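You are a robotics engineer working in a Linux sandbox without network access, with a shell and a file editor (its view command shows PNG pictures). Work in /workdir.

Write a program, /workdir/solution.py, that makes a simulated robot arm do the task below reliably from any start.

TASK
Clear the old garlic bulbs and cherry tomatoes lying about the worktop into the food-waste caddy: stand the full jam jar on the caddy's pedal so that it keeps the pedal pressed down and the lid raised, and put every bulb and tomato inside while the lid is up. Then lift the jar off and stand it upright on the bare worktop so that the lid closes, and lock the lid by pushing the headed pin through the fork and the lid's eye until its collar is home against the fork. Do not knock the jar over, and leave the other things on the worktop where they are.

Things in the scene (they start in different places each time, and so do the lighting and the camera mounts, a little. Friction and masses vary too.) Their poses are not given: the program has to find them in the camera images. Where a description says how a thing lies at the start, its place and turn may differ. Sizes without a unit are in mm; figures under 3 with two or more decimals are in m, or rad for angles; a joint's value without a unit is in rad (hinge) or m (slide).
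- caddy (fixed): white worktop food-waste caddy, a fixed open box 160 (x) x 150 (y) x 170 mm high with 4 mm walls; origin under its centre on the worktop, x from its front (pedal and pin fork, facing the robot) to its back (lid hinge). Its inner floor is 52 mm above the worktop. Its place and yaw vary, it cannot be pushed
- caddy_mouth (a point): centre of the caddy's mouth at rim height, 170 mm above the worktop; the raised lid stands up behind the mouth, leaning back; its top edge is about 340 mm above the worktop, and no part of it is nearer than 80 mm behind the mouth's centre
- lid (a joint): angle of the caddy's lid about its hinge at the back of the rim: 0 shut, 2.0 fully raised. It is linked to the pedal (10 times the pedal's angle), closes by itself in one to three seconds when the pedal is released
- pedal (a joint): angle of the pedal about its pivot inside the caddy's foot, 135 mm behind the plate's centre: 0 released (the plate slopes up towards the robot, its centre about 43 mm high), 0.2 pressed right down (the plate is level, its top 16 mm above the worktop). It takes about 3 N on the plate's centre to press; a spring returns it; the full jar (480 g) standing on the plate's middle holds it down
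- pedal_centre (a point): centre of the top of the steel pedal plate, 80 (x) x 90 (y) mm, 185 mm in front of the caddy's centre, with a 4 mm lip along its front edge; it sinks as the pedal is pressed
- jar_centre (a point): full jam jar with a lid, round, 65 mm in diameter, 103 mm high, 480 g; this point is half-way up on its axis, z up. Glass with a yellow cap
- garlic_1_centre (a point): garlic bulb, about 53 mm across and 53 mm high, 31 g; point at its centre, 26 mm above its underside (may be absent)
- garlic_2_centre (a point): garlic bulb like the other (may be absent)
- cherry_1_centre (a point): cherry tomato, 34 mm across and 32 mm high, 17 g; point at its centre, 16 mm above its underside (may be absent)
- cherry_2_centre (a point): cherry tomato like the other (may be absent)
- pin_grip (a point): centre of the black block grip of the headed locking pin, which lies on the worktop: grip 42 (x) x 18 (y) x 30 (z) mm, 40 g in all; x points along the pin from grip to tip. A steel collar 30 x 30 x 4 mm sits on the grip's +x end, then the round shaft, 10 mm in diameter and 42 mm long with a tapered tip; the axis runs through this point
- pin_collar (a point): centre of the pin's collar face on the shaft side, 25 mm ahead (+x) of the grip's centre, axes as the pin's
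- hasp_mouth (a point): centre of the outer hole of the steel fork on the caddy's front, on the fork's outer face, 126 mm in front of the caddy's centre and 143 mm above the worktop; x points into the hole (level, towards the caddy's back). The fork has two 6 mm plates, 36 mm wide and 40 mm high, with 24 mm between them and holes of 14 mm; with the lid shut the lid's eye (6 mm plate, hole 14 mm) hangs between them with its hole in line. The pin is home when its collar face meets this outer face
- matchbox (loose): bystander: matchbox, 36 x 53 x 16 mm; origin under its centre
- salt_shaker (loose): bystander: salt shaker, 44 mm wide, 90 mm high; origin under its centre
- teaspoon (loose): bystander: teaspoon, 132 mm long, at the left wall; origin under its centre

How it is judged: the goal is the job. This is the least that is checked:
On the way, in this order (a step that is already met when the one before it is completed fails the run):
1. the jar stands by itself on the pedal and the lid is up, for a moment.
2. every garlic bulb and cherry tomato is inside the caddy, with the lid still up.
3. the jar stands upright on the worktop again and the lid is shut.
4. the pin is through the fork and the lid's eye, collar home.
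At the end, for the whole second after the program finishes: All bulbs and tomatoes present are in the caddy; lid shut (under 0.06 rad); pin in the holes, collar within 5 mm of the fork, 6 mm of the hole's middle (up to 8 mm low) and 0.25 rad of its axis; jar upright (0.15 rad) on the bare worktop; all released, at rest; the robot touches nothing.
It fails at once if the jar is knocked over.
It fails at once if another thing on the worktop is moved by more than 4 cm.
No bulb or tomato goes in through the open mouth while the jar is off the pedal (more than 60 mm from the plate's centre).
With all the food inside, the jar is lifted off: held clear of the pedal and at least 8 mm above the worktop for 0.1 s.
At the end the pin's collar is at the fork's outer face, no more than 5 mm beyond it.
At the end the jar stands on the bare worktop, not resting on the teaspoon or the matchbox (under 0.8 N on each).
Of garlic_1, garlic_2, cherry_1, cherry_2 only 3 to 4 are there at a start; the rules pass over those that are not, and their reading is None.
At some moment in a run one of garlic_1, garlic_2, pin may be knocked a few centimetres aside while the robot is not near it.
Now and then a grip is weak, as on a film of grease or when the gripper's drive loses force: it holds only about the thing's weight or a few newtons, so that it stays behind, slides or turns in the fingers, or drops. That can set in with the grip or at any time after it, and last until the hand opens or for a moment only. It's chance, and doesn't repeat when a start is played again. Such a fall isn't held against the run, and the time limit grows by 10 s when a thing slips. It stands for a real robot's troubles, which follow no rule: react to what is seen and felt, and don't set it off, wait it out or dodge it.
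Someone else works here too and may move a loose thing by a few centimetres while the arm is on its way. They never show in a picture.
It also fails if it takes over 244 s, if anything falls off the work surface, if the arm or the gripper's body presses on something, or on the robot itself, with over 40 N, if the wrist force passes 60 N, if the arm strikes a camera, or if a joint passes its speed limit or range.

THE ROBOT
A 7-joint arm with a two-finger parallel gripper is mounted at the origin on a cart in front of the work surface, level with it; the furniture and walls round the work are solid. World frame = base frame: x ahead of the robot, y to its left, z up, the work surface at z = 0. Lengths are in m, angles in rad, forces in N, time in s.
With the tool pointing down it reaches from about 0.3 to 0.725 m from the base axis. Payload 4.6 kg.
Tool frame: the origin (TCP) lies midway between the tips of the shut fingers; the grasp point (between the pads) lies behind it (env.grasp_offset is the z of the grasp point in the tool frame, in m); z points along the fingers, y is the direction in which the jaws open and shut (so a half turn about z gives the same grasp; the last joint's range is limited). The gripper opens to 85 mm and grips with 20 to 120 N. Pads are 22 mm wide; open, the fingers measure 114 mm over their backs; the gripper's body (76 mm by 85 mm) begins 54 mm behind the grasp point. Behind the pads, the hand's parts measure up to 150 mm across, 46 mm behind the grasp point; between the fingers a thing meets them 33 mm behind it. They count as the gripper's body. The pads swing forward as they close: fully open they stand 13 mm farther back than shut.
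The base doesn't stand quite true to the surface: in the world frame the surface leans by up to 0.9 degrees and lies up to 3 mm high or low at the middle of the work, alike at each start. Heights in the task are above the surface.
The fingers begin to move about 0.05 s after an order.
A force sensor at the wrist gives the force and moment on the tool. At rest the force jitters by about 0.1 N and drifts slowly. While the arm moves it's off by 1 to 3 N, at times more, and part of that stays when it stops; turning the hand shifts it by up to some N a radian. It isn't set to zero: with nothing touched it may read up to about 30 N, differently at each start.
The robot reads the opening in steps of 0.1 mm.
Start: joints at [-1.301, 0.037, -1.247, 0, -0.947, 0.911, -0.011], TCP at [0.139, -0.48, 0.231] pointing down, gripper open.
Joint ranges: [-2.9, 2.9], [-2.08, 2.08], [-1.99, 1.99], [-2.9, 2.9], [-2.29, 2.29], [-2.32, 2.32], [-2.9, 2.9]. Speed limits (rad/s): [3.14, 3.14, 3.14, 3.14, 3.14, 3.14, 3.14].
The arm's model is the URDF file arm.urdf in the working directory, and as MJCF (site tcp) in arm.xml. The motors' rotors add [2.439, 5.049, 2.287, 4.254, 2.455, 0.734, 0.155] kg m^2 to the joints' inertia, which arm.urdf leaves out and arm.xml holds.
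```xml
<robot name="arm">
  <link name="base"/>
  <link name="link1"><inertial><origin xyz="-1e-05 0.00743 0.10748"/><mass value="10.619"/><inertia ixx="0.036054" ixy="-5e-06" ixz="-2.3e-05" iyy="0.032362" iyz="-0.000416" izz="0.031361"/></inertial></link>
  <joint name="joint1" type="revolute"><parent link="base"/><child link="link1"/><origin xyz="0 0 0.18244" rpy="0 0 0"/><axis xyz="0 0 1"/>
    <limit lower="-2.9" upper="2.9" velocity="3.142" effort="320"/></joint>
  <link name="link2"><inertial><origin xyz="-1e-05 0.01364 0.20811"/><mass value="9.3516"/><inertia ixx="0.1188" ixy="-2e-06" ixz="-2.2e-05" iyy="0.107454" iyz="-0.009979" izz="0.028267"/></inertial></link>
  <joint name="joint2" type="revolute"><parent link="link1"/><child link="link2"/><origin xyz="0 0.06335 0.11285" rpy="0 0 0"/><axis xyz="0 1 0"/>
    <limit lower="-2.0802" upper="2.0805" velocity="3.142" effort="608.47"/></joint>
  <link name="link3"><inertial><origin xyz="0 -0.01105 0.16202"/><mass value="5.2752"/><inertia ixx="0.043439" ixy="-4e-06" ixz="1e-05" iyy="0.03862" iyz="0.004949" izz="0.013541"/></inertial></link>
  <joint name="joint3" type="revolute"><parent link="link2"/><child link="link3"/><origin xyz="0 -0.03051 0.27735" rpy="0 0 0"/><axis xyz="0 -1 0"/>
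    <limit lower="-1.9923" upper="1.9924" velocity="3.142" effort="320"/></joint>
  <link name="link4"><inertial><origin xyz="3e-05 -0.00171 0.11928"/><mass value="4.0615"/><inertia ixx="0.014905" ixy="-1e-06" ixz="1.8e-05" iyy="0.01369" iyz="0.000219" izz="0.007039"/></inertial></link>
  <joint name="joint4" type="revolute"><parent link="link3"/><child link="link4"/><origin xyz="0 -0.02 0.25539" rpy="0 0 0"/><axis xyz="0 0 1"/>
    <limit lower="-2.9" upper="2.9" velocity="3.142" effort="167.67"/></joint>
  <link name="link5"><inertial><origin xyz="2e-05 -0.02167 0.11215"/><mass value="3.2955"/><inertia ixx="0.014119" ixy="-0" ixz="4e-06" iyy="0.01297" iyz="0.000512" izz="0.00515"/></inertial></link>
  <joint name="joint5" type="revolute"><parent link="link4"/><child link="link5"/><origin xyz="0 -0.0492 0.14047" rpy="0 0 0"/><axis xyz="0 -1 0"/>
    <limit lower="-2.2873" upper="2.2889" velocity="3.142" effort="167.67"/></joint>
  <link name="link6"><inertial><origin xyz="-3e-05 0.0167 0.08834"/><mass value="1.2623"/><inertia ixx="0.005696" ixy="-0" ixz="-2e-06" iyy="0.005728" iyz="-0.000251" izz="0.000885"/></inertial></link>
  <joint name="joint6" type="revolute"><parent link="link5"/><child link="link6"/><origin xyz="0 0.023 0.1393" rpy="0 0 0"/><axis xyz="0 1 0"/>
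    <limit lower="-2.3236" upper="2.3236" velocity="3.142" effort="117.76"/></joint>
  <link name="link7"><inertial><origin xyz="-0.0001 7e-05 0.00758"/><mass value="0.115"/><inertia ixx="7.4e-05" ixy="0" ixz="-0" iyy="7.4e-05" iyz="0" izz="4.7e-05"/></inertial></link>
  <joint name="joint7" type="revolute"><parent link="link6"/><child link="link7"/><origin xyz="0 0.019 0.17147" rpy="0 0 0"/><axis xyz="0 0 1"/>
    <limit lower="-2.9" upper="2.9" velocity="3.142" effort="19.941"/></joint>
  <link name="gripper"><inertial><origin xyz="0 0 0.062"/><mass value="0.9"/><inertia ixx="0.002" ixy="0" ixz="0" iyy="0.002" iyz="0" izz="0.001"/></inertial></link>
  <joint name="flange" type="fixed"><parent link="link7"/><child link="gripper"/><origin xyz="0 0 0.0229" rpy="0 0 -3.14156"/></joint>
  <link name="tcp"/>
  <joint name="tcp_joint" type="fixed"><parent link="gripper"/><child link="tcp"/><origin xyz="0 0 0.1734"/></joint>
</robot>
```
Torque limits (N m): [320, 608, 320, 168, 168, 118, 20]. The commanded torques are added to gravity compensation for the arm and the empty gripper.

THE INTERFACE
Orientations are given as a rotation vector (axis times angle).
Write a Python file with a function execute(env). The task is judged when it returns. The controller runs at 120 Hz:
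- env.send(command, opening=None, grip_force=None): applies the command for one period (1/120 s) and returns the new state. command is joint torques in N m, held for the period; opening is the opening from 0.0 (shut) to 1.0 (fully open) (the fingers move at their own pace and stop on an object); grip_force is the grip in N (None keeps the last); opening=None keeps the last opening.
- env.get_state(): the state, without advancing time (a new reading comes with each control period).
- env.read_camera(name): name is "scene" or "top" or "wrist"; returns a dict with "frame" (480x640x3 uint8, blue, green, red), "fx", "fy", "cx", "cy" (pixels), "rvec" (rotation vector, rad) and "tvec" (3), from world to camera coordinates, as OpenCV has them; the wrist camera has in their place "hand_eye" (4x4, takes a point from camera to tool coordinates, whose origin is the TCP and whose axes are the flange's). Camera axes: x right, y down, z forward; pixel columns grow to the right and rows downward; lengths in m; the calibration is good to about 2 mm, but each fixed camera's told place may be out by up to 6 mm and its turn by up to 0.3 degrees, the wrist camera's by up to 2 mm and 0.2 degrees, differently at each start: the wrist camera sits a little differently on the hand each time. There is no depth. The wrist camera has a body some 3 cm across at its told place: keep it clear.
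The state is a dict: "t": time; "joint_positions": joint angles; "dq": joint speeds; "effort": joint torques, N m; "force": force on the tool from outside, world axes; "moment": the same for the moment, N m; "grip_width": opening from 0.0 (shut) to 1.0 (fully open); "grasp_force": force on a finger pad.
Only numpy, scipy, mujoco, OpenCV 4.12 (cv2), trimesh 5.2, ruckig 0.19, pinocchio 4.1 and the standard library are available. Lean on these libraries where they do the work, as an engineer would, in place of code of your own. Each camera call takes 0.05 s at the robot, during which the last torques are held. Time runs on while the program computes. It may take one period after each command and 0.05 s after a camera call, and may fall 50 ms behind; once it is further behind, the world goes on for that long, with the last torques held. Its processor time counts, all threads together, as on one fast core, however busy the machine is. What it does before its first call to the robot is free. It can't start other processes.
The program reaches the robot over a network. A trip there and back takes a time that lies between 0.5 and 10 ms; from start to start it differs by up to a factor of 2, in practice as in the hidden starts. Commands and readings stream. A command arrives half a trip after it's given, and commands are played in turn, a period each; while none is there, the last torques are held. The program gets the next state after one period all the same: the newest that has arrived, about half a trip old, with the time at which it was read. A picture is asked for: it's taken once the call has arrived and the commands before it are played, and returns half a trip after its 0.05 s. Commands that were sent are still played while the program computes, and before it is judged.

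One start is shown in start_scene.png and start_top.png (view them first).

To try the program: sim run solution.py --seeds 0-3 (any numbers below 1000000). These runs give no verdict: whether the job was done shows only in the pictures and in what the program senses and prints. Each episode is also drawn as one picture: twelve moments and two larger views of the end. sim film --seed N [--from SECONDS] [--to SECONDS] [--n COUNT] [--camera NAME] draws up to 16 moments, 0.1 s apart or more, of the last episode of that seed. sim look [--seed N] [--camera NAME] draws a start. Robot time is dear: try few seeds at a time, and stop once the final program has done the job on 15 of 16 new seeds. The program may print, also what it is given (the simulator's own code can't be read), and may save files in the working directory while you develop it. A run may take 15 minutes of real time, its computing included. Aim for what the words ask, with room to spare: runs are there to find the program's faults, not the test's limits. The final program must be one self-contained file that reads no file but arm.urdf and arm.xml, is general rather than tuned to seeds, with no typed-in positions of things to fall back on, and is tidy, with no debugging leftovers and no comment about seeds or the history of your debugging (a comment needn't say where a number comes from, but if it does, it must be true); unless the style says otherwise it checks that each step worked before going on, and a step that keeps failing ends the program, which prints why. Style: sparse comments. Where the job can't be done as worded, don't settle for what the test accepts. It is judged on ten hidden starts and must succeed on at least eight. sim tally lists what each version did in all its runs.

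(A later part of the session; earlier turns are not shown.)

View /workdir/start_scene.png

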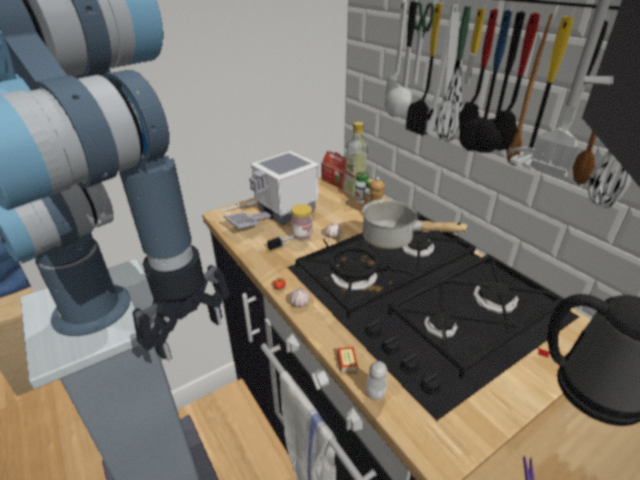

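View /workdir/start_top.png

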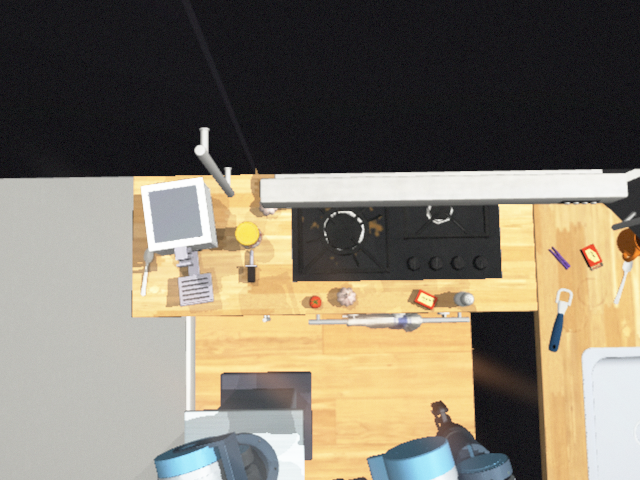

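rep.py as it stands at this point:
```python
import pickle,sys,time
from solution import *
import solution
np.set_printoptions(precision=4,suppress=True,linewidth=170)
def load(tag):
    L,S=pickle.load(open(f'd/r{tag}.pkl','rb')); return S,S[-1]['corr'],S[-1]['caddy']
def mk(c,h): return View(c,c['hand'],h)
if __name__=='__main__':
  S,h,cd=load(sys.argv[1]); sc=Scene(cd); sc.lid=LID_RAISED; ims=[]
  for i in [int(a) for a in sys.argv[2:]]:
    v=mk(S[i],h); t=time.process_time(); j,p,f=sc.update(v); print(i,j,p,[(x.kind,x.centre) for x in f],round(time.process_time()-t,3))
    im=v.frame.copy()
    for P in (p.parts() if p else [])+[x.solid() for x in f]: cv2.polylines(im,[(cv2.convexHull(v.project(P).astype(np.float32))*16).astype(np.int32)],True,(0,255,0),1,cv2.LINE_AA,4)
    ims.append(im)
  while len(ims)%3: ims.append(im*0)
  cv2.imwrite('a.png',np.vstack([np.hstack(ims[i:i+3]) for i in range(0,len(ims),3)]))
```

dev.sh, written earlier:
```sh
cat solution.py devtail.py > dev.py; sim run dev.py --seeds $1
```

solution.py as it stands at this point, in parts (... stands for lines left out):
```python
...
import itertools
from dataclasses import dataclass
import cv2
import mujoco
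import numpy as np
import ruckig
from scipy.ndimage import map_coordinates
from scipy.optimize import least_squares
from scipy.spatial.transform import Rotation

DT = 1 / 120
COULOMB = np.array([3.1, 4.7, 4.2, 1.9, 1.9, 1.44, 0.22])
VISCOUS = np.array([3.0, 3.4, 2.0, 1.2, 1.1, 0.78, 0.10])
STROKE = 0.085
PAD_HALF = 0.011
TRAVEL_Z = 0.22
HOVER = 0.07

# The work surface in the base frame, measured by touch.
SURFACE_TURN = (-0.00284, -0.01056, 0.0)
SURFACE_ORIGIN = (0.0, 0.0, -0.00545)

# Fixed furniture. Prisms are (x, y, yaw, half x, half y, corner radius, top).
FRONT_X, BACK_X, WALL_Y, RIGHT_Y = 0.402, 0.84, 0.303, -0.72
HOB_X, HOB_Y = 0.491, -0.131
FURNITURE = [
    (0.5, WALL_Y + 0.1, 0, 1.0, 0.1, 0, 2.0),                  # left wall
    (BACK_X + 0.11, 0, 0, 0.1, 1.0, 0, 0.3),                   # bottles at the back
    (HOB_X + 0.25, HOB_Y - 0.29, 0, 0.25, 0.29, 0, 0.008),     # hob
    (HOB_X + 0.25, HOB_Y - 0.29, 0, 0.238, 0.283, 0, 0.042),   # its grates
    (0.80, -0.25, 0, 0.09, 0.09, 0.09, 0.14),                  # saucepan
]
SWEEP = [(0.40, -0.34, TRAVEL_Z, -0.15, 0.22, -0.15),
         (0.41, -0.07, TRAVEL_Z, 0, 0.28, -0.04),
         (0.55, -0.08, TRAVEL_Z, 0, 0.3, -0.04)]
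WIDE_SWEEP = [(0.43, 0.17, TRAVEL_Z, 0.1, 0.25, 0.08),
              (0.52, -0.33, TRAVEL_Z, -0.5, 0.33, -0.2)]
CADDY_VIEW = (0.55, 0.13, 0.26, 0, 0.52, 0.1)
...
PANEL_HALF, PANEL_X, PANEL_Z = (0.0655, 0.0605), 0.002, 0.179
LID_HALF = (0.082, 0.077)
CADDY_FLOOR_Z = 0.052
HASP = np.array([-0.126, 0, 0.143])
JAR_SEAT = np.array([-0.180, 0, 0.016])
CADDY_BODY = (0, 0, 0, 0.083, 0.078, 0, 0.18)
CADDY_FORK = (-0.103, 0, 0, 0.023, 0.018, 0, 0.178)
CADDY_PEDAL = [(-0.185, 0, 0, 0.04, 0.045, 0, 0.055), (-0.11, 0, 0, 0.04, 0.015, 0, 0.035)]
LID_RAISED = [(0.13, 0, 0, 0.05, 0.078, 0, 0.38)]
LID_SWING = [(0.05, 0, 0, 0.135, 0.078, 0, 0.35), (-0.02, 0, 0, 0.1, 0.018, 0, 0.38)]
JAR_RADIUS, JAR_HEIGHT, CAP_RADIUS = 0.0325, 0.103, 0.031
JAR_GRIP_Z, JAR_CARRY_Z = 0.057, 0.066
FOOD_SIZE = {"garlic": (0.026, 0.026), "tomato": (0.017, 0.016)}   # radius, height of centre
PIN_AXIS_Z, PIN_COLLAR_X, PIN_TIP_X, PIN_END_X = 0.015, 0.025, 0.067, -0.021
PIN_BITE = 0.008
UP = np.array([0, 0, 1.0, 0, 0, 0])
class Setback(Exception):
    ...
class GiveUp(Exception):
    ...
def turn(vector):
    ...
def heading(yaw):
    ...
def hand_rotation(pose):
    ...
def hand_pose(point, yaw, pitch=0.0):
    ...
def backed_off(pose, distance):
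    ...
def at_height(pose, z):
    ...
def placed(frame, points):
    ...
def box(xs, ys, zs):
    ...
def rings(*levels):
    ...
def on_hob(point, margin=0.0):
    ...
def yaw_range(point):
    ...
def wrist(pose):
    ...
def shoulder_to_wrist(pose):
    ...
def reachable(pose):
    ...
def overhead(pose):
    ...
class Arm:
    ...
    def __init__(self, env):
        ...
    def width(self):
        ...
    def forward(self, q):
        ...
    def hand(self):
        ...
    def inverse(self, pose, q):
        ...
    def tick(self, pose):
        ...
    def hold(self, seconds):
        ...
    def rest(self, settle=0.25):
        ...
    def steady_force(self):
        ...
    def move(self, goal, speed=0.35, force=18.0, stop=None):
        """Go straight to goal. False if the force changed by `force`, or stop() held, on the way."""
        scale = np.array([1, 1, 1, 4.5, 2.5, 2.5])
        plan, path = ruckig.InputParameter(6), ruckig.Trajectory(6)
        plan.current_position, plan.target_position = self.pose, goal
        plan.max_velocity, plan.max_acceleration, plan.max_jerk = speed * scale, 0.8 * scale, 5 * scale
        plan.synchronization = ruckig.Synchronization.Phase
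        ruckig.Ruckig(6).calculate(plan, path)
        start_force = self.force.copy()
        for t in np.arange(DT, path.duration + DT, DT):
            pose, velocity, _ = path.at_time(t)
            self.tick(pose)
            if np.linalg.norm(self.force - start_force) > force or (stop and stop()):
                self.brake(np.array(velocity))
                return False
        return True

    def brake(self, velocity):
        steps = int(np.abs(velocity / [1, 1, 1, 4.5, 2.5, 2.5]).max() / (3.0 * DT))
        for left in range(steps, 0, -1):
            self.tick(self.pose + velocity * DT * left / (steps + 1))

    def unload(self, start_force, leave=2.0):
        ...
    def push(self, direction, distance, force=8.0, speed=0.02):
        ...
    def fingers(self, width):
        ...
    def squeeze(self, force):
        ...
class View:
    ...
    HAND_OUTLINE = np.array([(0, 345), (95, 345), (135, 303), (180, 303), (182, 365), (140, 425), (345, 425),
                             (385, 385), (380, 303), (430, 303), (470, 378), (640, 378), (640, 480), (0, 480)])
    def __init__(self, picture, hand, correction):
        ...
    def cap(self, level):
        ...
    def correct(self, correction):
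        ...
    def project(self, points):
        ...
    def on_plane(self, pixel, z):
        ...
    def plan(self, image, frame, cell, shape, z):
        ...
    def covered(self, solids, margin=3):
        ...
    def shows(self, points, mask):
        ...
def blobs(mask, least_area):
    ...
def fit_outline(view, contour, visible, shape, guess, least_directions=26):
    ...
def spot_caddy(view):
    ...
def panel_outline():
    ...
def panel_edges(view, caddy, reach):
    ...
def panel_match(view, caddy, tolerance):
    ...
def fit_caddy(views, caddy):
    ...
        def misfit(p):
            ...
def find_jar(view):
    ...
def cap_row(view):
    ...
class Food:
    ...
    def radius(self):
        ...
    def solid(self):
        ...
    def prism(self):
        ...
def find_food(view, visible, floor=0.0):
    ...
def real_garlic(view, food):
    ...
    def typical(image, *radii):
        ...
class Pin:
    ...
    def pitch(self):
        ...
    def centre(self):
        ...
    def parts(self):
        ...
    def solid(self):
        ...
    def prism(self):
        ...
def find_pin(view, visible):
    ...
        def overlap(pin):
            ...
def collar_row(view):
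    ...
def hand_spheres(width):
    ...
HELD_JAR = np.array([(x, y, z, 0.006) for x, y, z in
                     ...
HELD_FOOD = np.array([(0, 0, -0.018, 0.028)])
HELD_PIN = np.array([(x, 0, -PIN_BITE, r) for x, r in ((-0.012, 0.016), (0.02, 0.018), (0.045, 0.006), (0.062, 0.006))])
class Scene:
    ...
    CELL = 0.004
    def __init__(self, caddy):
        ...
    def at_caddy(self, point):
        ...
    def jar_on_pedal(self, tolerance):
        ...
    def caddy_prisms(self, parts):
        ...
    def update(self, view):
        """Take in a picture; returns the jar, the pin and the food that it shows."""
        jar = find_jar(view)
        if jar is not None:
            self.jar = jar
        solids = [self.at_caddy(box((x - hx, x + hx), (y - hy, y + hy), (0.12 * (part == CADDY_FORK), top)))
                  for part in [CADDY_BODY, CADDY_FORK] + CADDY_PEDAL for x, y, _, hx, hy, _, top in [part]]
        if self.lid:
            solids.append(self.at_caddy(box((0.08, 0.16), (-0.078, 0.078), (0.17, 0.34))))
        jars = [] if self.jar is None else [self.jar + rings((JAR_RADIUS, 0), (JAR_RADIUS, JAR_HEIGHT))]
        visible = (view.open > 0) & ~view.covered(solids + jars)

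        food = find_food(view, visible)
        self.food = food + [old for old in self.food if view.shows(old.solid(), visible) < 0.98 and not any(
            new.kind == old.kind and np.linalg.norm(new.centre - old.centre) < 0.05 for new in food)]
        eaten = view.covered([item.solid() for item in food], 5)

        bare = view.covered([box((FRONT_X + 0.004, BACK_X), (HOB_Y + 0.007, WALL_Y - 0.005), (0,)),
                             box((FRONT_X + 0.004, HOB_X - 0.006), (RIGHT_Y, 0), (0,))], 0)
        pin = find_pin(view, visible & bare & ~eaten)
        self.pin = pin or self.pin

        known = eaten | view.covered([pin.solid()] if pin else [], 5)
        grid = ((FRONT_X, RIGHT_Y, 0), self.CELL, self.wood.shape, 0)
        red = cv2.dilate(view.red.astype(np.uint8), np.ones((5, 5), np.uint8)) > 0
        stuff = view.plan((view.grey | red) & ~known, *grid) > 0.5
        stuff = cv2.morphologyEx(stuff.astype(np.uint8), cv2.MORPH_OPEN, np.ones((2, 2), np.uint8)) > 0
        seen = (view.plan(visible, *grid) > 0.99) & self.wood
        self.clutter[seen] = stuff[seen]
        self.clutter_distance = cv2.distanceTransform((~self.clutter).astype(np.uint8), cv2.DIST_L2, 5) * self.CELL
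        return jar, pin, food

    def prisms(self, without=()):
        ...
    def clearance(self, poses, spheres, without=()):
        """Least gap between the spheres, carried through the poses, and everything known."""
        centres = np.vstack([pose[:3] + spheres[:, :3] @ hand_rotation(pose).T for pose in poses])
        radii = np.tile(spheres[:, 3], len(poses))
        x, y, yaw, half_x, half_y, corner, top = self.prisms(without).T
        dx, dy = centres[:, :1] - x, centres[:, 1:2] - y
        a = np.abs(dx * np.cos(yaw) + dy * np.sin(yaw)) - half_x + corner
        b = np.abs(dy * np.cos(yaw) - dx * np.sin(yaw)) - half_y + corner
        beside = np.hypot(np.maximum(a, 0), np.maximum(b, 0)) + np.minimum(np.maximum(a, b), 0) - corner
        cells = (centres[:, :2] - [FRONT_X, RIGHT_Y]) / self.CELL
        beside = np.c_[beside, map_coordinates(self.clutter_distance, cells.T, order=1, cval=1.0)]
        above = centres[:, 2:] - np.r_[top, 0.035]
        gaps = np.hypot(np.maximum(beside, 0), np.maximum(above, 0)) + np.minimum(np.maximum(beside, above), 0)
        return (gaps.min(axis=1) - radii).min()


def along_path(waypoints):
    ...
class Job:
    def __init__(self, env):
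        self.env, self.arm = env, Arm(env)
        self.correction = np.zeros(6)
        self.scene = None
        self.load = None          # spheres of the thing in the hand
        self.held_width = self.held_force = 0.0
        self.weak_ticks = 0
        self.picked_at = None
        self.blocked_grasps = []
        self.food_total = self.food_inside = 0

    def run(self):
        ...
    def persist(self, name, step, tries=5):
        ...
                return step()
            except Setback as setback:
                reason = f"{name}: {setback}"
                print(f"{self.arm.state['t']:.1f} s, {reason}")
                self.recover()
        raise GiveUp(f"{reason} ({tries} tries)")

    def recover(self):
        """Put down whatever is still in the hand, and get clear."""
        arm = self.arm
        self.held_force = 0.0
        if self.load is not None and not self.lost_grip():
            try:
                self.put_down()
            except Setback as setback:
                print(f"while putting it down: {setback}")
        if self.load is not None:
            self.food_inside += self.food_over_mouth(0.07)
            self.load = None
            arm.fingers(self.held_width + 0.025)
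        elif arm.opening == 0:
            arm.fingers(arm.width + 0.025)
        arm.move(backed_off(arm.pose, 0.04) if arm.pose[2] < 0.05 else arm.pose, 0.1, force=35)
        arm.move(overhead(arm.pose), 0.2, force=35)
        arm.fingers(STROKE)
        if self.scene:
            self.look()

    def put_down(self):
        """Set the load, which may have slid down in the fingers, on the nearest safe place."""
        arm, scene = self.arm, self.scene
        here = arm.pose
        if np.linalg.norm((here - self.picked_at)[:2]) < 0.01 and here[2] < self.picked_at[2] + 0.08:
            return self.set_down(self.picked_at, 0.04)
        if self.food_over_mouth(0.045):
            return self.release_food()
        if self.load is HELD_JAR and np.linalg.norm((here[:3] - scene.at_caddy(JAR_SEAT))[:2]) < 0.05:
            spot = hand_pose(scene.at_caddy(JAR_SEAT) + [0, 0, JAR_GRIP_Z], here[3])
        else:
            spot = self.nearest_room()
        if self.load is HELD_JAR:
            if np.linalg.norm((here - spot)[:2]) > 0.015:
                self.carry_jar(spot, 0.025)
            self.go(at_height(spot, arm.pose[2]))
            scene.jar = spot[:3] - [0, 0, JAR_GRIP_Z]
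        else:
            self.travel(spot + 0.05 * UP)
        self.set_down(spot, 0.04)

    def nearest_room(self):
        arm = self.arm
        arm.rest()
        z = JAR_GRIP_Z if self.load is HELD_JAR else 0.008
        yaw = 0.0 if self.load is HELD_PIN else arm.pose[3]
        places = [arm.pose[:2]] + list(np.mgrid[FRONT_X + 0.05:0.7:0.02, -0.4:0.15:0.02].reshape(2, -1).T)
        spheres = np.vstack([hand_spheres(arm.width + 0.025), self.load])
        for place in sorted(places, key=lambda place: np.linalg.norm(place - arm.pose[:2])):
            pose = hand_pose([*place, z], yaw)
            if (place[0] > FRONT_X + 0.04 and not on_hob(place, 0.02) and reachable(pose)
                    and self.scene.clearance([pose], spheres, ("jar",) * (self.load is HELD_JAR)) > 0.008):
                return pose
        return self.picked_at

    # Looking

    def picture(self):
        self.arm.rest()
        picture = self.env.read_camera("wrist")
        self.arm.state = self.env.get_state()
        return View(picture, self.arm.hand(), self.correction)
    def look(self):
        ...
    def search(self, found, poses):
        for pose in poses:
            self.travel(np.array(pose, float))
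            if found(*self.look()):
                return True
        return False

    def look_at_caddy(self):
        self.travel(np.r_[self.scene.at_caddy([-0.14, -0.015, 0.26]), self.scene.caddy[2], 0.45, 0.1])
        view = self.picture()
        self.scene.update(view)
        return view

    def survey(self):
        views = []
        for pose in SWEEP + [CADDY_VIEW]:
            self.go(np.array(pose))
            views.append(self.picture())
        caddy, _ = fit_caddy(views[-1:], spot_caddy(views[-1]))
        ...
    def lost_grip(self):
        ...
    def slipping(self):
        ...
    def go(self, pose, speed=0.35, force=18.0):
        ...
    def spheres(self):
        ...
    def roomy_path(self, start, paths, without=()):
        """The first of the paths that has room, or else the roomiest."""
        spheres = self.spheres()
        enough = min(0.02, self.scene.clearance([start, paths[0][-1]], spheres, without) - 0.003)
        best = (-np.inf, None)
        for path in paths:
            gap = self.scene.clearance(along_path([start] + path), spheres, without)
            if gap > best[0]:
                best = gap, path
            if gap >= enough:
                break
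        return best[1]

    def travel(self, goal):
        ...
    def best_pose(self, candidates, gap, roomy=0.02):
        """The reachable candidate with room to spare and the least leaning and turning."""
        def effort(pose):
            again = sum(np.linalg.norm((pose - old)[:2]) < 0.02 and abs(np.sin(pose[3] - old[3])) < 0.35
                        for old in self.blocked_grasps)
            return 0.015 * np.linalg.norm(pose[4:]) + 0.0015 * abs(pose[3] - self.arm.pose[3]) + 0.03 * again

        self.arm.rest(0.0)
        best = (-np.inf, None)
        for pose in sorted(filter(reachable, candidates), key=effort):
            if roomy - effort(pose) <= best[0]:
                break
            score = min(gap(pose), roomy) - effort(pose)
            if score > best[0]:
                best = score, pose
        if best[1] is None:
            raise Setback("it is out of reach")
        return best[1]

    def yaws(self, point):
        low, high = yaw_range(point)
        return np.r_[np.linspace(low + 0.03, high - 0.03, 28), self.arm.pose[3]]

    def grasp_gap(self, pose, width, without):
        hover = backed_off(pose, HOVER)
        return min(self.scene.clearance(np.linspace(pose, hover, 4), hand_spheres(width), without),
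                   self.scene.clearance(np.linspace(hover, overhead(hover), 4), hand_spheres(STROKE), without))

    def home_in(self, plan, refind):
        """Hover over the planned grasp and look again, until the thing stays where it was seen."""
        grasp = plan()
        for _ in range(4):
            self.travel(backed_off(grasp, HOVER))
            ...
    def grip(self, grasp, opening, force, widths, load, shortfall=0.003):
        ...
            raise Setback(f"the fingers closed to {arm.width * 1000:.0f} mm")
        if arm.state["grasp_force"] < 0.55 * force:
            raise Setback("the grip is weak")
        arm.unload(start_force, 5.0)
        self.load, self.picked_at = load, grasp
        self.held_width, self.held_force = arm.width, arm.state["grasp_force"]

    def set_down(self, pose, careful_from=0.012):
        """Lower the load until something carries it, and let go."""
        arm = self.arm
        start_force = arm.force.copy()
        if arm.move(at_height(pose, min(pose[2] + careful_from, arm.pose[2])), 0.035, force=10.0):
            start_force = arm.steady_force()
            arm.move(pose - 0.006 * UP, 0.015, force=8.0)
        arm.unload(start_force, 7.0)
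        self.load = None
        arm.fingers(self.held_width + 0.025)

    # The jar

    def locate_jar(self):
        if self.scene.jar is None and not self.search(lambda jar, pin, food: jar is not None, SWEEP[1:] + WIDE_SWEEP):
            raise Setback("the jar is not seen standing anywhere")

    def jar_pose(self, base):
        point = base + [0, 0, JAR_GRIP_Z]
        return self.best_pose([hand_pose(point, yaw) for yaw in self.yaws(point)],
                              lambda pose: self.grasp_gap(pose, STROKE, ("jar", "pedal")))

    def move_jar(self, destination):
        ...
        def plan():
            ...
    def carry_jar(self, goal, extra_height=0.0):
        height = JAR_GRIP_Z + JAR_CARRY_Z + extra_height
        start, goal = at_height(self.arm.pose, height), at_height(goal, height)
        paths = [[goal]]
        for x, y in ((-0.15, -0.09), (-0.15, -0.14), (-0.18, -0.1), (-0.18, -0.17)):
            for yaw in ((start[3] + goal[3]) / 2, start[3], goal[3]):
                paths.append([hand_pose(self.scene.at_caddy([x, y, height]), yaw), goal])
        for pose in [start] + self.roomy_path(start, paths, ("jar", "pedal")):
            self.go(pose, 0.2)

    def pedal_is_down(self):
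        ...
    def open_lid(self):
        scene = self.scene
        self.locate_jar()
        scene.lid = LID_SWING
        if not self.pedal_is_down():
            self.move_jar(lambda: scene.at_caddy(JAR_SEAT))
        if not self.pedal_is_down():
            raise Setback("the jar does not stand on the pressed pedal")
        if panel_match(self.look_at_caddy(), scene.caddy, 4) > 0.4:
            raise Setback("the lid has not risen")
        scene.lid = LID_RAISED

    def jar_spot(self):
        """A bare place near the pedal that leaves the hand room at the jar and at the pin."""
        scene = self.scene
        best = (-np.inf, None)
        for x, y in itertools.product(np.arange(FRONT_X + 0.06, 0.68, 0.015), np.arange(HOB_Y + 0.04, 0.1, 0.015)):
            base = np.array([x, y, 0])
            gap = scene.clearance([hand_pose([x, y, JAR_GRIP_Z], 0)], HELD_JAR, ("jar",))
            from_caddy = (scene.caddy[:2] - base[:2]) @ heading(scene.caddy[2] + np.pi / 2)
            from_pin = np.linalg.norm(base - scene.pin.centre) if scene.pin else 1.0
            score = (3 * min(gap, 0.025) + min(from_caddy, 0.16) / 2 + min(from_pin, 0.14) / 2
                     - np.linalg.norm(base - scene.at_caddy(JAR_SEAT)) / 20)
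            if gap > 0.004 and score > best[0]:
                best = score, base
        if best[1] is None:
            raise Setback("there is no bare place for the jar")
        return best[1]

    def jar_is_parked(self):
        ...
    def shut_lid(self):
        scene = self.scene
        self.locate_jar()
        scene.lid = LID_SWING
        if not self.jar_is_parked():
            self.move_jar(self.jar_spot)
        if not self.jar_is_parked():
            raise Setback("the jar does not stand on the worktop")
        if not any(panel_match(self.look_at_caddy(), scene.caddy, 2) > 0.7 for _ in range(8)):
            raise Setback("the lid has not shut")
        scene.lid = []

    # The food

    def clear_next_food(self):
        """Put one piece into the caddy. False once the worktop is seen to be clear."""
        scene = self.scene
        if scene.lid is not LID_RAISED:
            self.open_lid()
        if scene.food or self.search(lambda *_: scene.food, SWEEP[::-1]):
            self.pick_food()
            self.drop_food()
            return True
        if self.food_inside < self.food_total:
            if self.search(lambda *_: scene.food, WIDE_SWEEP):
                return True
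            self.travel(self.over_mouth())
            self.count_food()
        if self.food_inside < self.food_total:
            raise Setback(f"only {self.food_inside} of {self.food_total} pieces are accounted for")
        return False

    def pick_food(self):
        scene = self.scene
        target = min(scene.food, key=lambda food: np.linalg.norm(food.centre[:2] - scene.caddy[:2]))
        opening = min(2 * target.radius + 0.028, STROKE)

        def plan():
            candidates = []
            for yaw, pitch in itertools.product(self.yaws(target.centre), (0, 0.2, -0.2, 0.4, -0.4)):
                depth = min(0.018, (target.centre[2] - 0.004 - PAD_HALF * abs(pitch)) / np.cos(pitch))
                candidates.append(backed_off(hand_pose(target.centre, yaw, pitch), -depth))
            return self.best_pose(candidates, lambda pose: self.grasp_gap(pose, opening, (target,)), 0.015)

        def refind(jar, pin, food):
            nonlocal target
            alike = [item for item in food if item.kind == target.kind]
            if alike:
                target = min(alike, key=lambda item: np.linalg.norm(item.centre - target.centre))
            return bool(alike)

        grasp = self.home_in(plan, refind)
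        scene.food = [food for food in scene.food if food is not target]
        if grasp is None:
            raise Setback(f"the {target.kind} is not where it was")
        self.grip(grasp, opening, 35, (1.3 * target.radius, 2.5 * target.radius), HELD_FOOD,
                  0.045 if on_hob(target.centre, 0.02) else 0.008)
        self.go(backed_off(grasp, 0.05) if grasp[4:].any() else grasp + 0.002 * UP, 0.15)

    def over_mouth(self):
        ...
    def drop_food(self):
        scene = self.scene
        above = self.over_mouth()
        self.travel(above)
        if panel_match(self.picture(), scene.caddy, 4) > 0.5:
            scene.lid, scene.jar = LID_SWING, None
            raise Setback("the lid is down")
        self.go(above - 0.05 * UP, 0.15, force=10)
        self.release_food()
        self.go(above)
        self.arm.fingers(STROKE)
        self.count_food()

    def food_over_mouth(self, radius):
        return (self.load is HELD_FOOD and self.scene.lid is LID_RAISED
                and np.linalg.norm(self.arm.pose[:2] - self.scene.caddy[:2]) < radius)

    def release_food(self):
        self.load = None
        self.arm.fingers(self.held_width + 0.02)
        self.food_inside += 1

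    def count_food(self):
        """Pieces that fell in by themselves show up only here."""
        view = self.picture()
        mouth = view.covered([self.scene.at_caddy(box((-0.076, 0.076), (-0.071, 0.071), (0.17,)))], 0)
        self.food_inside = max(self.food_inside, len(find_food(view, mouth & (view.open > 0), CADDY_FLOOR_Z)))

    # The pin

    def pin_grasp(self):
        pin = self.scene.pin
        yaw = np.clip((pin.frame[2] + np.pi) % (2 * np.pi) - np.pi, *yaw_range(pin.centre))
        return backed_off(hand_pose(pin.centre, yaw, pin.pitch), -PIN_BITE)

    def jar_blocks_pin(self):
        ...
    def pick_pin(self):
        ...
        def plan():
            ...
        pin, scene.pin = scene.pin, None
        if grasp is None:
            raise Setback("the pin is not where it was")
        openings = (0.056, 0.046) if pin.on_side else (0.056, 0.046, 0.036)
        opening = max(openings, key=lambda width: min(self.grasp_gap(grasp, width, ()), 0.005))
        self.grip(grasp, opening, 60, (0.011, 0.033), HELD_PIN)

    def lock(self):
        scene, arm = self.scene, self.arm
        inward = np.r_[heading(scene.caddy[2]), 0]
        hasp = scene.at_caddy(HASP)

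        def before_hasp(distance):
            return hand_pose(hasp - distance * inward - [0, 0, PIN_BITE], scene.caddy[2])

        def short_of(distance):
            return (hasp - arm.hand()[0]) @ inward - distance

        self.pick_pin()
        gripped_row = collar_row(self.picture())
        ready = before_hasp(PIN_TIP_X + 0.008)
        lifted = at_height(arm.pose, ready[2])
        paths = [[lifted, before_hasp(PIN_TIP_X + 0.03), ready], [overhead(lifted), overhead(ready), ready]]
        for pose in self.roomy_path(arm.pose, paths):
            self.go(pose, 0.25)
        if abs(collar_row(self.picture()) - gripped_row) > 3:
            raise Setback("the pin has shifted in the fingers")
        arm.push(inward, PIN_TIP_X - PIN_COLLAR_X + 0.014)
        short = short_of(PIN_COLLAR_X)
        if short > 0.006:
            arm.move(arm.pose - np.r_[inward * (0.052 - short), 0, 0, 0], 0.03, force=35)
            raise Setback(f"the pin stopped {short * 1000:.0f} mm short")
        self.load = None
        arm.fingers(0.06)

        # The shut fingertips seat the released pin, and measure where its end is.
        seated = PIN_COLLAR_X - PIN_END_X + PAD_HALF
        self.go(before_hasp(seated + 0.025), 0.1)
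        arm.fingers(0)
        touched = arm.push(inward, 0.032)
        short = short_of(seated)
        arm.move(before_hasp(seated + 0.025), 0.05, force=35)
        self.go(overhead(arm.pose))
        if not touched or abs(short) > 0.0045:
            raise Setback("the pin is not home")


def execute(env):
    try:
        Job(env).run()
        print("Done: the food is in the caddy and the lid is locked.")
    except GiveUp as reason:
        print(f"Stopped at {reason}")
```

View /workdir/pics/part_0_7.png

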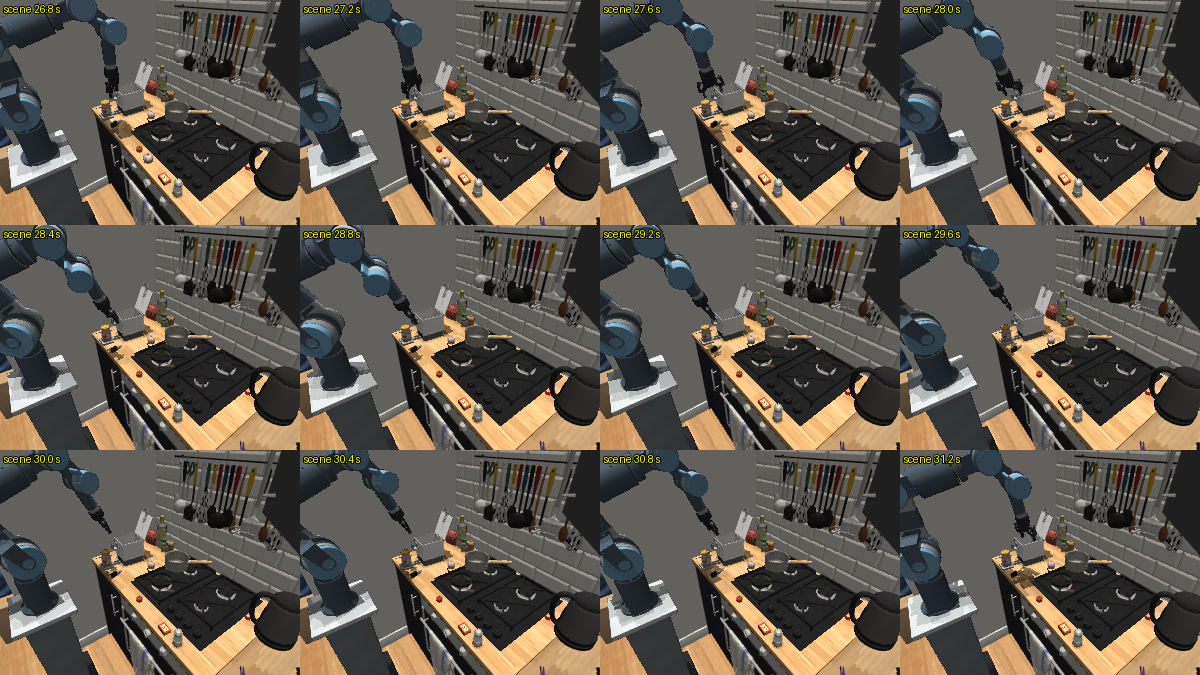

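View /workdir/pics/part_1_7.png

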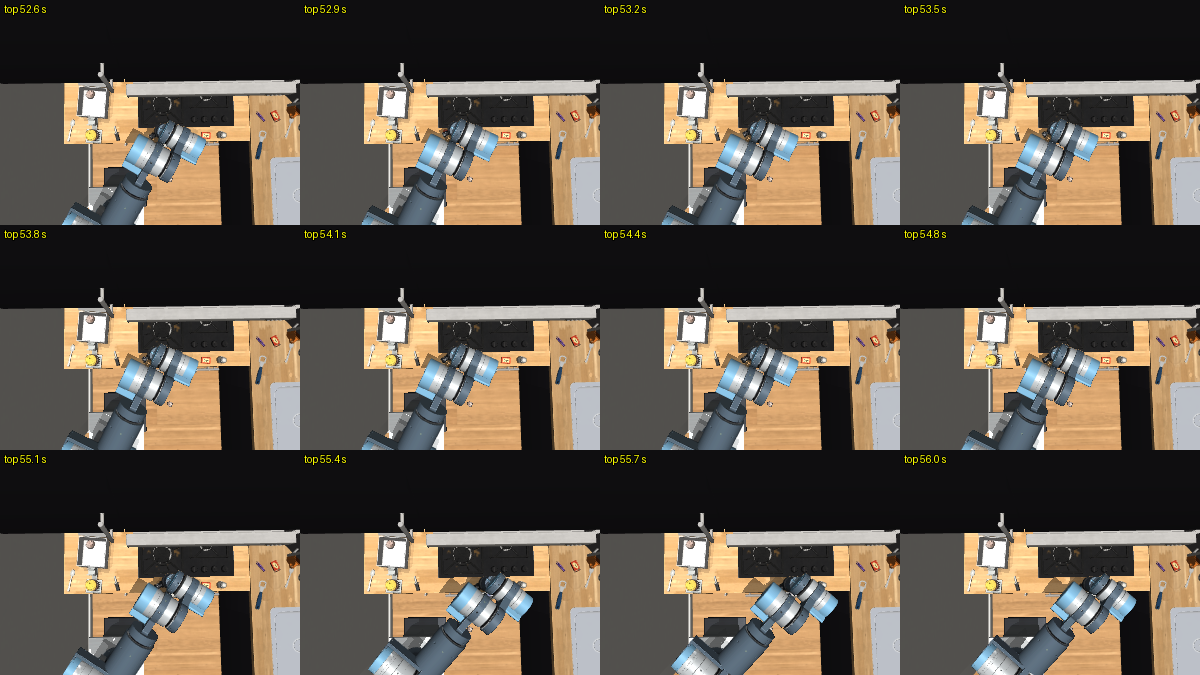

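```bash
cd /workdir; python - <<'E'
s=open('solution.py').read()
def R(a,b):
    global s
    assert s.count(a)==1,(a,s.count(a)); s=s.replace(a,b)
def B(a,b,new):
    global s
    i=s.index(a); j=s.index(b,i) if b else len(s); s=s[:i]+new+s[j:]
R('''            if np.linalg.norm(self.force - start_force) > force or (stop and stop()):
                self.brake(np.array(velocity))
''','''            bumped = np.linalg.norm(self.force - start_force) > force
            if bumped or (stop and stop()):
                self.brake(np.array(velocity), 3.0 if bumped else 1.5)
''')
R("def brake(self, velocity):","def brake(self, velocity, rate):")
R("velocity / [1, 1, 1, 4.5, 2.5, 2.5]).max() / (3.0 * DT))","velocity / POSE_SCALE).max() / (rate * DT))")
R("        scale = np.array([1, 1, 1, 4.5, 2.5, 2.5])\n","")
R("plan.max_velocity, plan.max_acceleration, plan.max_jerk = speed * scale, 0.8 * scale, 5 * scale","plan.max_velocity, plan.max_acceleration, plan.max_jerk = np.outer([speed, 0.8, 5.0], POSE_SCALE)")
R("HOVER = 0.07\n","HOVER = 0.07\nPOSE_SCALE = np.array([1, 1, 1, 4.5, 2.5, 2.5])\nCOLLISION = -1.0\n")
R('''self.at_caddy(box((0.08, 0.16), (-0.078, 0.078), (0.17, 0.34))))''','''self.at_caddy([(x, y, z) for x, z in ((0.08, 0.17), (0.095, 0.17), (0.155, 0.34))
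                                         for y in (-0.078, 0.078)]))''')
R('''        """Least gap between the spheres, carried through the poses, and everything known."""''',
'''        """Least gap between the spheres, carried through the poses, and everything known.

        Low things may be met by a guarded finger. Overlapping a tall one gives a gap below COLLISION.
        """''')
R('''        above = centres[:, 2:] - np.r_[top, 0.035]
''','''        top = np.r_[top, 0.035]
        above = centres[:, 2:] - top
''')
R('''        return (gaps.min(axis=1) - radii).min()
''','''        gaps = (gaps - radii[:, None]).min(axis=0)
        tall = gaps[top > 0.06].min()
        return COLLISION + tall if tall < 0 else min(tall, max(gaps.min(), gaps.min() / 3))
''')
R('''        if best[1] is None:
            raise Setback("it is out of reach")
''','''        if best[0] < COLLISION:
            raise Setback("the hand cannot get at it")
''')
R('''        enough = min(0.02, self.scene.clearance([start, paths[0][-1]], spheres, without) - 0.003)
''','''        enough = min(0.02, self.scene.clearance([start, paths[0][-1]], spheres, without) - 0.003)
''')
R('''    def grasp_gap(self, pose, width, without):
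        hover = backed_off(pose, HOVER)
        return min(self.scene.clearance(np.linspace(pose, hover, 4), hand_spheres(width), without),
                   self.scene.clearance(np.linspace(hover, overhead(hover), 4), hand_spheres(STROKE), without))
''','''    def grasp_gap(self, pose, width, without):
        hover = backed_off(pose, HOVER)
        return min(self.scene.clearance(np.linspace(pose, hover, 4), hand_spheres(width), without),
                   self.scene.clearance(np.linspace(hover, overhead(hover), 6), hand_spheres(STROKE), without))
''')
B("    def recover(self):","    # Looking",'''    def recover(self):
        """Put down whatever is still in the hand, get clear and take a fresh look."""
        arm, had_jar = self.arm, self.load is HELD_JAR
        self.held_force = 0.0
        if self.load is not None and not self.lost_grip():
            try:
                self.put_down()
            except Setback as setback:
                print(f"while putting it down: {setback}")
        if self.load is not None:
            self.food_inside += self.food_over_mouth(0.07)
            self.let_go()
        elif arm.opening == 0:
            arm.fingers(arm.width + 0.025)
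        if arm.pose[2] < 0.05:
            arm.move(backed_off(arm.pose, 0.04), 0.1, force=35)
        arm.move(overhead(arm.pose), 0.2, force=35)
        arm.fingers(STROKE)
        if had_jar:
            self.scene.jar = None
        if self.scene:
            self.look()

    def put_down(self):
        """Set the load, which may have slid down in the fingers, on the nearest safe place."""
        here, scene = self.arm.pose, self.scene
        if np.linalg.norm((here - self.picked_at)[:2]) < 0.01 and here[2] < self.picked_at[2] + 0.08:
            self.set_down(self.picked_at, 0.04)
        elif self.food_over_mouth(0.045):
            self.food_inside += 1
            self.let_go()
        elif self.load is HELD_JAR:
            spot = hand_pose(scene.at_caddy(JAR_SEAT) + [0, 0, JAR_GRIP_Z], here[3])
            if np.linalg.norm((here - spot)[:2]) > 0.05:
                spot = self.nearest_room(at_height(here, JAR_GRIP_Z), 0.008)
            if np.linalg.norm((here - spot)[:2]) > 0.015:
                self.carry_jar(spot, 0.025)
            self.go(at_height(spot, self.arm.pose[2]))
            self.set_down(spot, 0.04)
        else:
            spot = self.nearest_room(hand_pose([*here[:2], 0.008], 0.0 if self.load is HELD_PIN else here[3]), 0.012)
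            self.travel(spot + 0.05 * UP)
            self.set_down(spot, 0.04)

    def nearest_room(self, pose, gap):
        """The pose, shifted to the nearest bare place where hand and load have this much room."""
        self.arm.rest(0.1)
        places = [pose[:2]] + list(np.mgrid[FRONT_X + 0.05:0.7:0.02, -0.4:0.15:0.02].reshape(2, -1).T)
        spheres = np.vstack([hand_spheres(self.arm.width + 0.025), self.load])
        without = ("jar",) if self.load is HELD_JAR else ()
        for place in sorted(places, key=lambda place: np.linalg.norm(place - pose[:2])):
            shifted = np.r_[place, pose[2:]]
            if (place[0] > FRONT_X + 0.04 and not on_hob(place, 0.02) and reachable(shifted)
                    and self.scene.clearance([shifted], spheres, without) > gap):
                return shifted
        return self.picked_at

''')
B("    def set_down(self","    # The jar",'''    def set_down(self, pose, careful_from=0.012):
        """Lower the load until something carries it, and let go."""
        arm = self.arm
        start_force = arm.force.copy()
        if arm.move(at_height(pose, min(pose[2] + careful_from, arm.pose[2])), 0.035, 10.0, self.lost_grip):
            start_force = arm.steady_force()
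            arm.move(pose - 0.006 * UP, 0.015, 8.0, self.lost_grip)
        if self.lost_grip():
            raise Setback("it slipped out of the fingers")
        arm.unload(start_force, 7.0)
        self.let_go()

    def let_go(self):
        self.load = None
        self.arm.fingers(self.held_width + 0.025)

''')
R('''        self.release_food()
''','''        self.food_inside += 1
        self.let_go()
''')
B("    def release_food(self):","    def count_food","")
R("self.go(pose, 0.2)","self.go(pose, 0.14)")
R('''        if panel_match(self.look_at_caddy(), scene.caddy, 4) > 0.4:
            raise Setback("the lid has not risen")
''','')
R('''    def look_at_caddy(self):
        self.travel(np.r_[self.scene.at_caddy([-0.14, -0.015, 0.26]), self.scene.caddy[2], 0.45, 0.1])
        view = self.picture()
        self.scene.update(view)
        return view

''','')
R('''        if not any(panel_match(self.look_at_caddy(), scene.caddy, 2) > 0.7 for _ in range(8)):
''','''        self.travel(np.r_[scene.at_caddy([-0.14, -0.015, 0.26]), scene.caddy[2], 0.45, 0.1])
        if not any(panel_match(self.picture(), scene.caddy, 2) > 0.7 for _ in range(10)):
''')
R('''        scene.lid = []

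''','''        scene.lid = []
        self.look()

''')
R('''        target = min(scene.food, key=lambda food: np.linalg.norm(food.centre[:2] - scene.caddy[:2]))
''','''        # Bulbs by the front edge go first, then whatever is nearest the caddy.
        target = min(scene.food, key=lambda food: (not (food.kind == "garlic" and food.centre[0] < HOB_X),
                                                   np.linalg.norm(food.centre[:2] - scene.caddy[:2])))
''')
R('''            raise Setback(f"only {self.food_inside} of {self.food_total} pieces are accounted for")
''','''            self.vain_searches += 1
            failure = Setback if self.vain_searches < 2 else GiveUp
            raise failure(f"{self.food_total - self.food_inside} of {self.food_total} pieces of food cannot be found")
''')
R("self.food_total = self.food_inside = 0","self.food_total = self.food_inside = self.vain_searches = 0")
R('print(f"Stopped at {reason}")','print(f"Stopped, {reason}")')
B("    def pin_grasp(self):","    def lock(self):",'''    def pin_grasp(self, pin, reverse=False, lean=0.0):
        """Hand pose across the pin's grip: square to it with the camera ahead, unless reversed or leaned."""
        yaw = np.clip((pin.frame[2] + np.pi * (1 + reverse)) % (2 * np.pi) - np.pi, *yaw_range(pin.centre))
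        return backed_off(hand_pose(pin.centre, yaw, lean + (-pin.pitch if reverse else pin.pitch)), -PIN_BITE)

    def pin_gap(self, grasp, without=()):
        """Room at the grasp, and the opening that gives it."""
        pin = self.scene.pin
        gaps = {width: self.grasp_gap(grasp, width, (pin,) + without)
                for width in (0.056, 0.046, 0.046 if pin.on_side else 0.036)}
        width = max(gaps, key=lambda width: min(gaps[width], 0.005))
        return gaps[width], width

    def pin_is_free(self, without=()):
        scene = self.scene
        grasp = self.pin_grasp(scene.pin)
        lift = np.linspace(grasp + 0.06 * UP, grasp + 0.13 * UP, 3)
        return (reachable(grasp) and self.pin_gap(grasp, without)[0] > COLLISION
                and scene.clearance(lift, HELD_PIN, (scene.pin,) + without) > 0.002)

    def pick_pin(self):
        """Grip the pin. False if there was no room to grip it squarely and it was only moved into the open."""
        scene = self.scene

        def plan():
            if self.pin_is_free():
                return self.pin_grasp(scene.pin)
            grasps = [self.pin_grasp(scene.pin, reverse, lean) for reverse in (False, True) for lean in (0, 0.2, 0.4, -0.2)]
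            return self.best_pose(grasps, lambda grasp: self.pin_gap(grasp)[0], 0.01)

        if scene.pin is None and not self.search(lambda jar, pin, food: pin, SWEEP[1:] + SWEEP[:1] + WIDE_SWEEP):
            raise Setback("the pin is not seen anywhere")
        if not self.pin_is_free() and self.pin_is_free(("jar",)):
            self.move_jar(self.jar_spot)
        grasp = self.home_in(plan, lambda jar, pin, food: pin)
        if grasp is None:
            scene.pin = None
            raise Setback("the pin is not where it was")
        free, (_, opening), pin = self.pin_is_free(), self.pin_gap(grasp), scene.pin
        scene.pin = None
        self.grip(grasp, opening, 60, (0.011, 0.033), HELD_PIN)
        if not free:
            self.pull_out(pin, grasp)
        return free

    def pull_out(self, pin, grasp):
        """Draw the gripped pin away from the caddy and lay it in the open."""
        away = grasp[:2] - self.scene.caddy[:2]
        self.go(grasp + 0.004 * UP, 0.03)
        self.go(self.arm.pose + np.r_[0.025 * away / np.linalg.norm(away), 0, 0, 0, 0], 0.04, force=10)
        spot = self.nearest_room(np.r_[FRONT_X + 0.09, -0.05, grasp[2:]], 0.02)
        self.travel(spot + 0.03 * UP)
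        self.set_down(spot)
        self.scene.pin = Pin(np.r_[spot[:2], pin.frame[2]], pin.on_side)
        self.go(backed_off(spot, HOVER), 0.15)
        self.arm.fingers(STROKE)

''')
R('''        self.pick_pin()
''','''        if not (self.pick_pin() or self.pick_pin()):
            raise Setback("there is no room to grip the pin squarely")
''')
R('''        self.load = None
        arm.fingers(0.06)
''','''        self.let_go()
''')
open('solution.py','w').write(s)
E
python -m pyflakes solution.py 2>/dev/null; python rep.py 16875 23 24 26; sh dev.sh 8-13
```

```text
23 None Pin(frame=array([ 0.438 ,  0.0351, -0.2188]), on_side=False) [('tomato', array([0.7501, 0.0257, 0.016 ]))] 0.101
24 None None [('tomato', array([0.7516, 0.0271, 0.016 ]))] 0.032
26 None None [('tomato', array([0.7515, 0.0271, 0.016 ]))] 0.032
seed 8: ran (137.09 s, 1.3 s of it while the program computed)
  peaks (forces smoothed over 0.04 s; joint_speed as a share of its limit): {'wrist_N': 17.25, 'joint_speed': 0.52}; upsets: ['jam_jar was moved 16 mm at 13.9 s', 'pin knocked at 14.0 s']
  printed:
    Done: the food is in the caddy and the lid is locked.
    tag 17355
seed 9: ran (136.5 s, 1.8 s of it while the program computed)
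  peaks (forces smoothed over 0.04 s; joint_speed as a share of its limit): {'wrist_N': 21.66, 'joint_speed': 0.52}; upsets: ['jam_jar was moved 22 mm at 12.9 s', 'pin knocked at 35.2 s']
  printed:
    WEAK from 17.85 (0.33 after grip) for 0.17 s, w 61, force 59 -> 43 at [ 0.5469 -0.0611  0.0574]
    108.1 s, locking the lid: a finger landed on something
    114.3 s, locking the lid: a finger landed on something
    120.3 s, locking the lid: a finger landed on something
    126.3 s, locking the lid: a finger landed on something
    132.4 s, locking the lid: a finger landed on something
    Stopped, locking the lid: a finger landed on something (5 tries)
    tag 16875
seed 10: ran (110.23 s, 1.19 s of it while the program computed)
  peaks (forces smoothed over 0.04 s; joint_speed as a share of its limit): {'wrist_N': 17.65, 'joint_speed': 0.69}; upsets: ['garlic_2 knocked at 14.6 s']
  printed:
    Done: the food is in the caddy and the lid is locked.
    tag 18188
seed 11: ran (111.38 s, 1.27 s of it while the program computed)
  peaks (forces smoothed over 0.04 s; joint_speed as a share of its limit): {'wrist_N': 16.85, 'joint_speed': 0.57}; upsets: ['pin knocked at 21.1 s']
  printed:
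    Done: the food is in the caddy and the lid is locked.
    tag 18338
seed 12: ran (132.02 s, 1.43 s of it while the program computed)
  peaks (forces smoothed over 0.04 s; joint_speed as a share of its limit): {'wrist_N': 17.85, 'joint_speed': 0.7}; upsets: ['garlic_1 knocked at 13.6 s']
  printed:
    34.0 s, clearing the food: the grip is weak
    Done: the food is in the caddy and the lid is locked.
    tag 19880
seed 13: ran (133.27 s, 1.96 s of it while the program computed)
  peaks (forces smoothed over 0.04 s; joint_speed as a share of its limit): {'wrist_N': 19.83, 'joint_speed': 0.58}; upsets: ['jam_jar was moved 32 mm at 4.0 s', 'garlic_1 knocked at 48.2 s']
  printed:
    34.0 s, clearing the food: the garlic is not where it was
    Done: the food is in the caddy and the lid is locked.
    tag 15953
seed 8 drawn, picture: /workdir/pics/film_24_8.png
seed 9 drawn, picture: /workdir/pics/film_24_9.png
seed 10 drawn, picture: /workdir/pics/film_24_10.png
seed 11 drawn, picture: /workdir/pics/film_24_11.png
seed 12 drawn, picture: /workdir/pics/film_24_12.png
seed 13 drawn, picture: /workdir/pics/film_24_13.png
6 run
```

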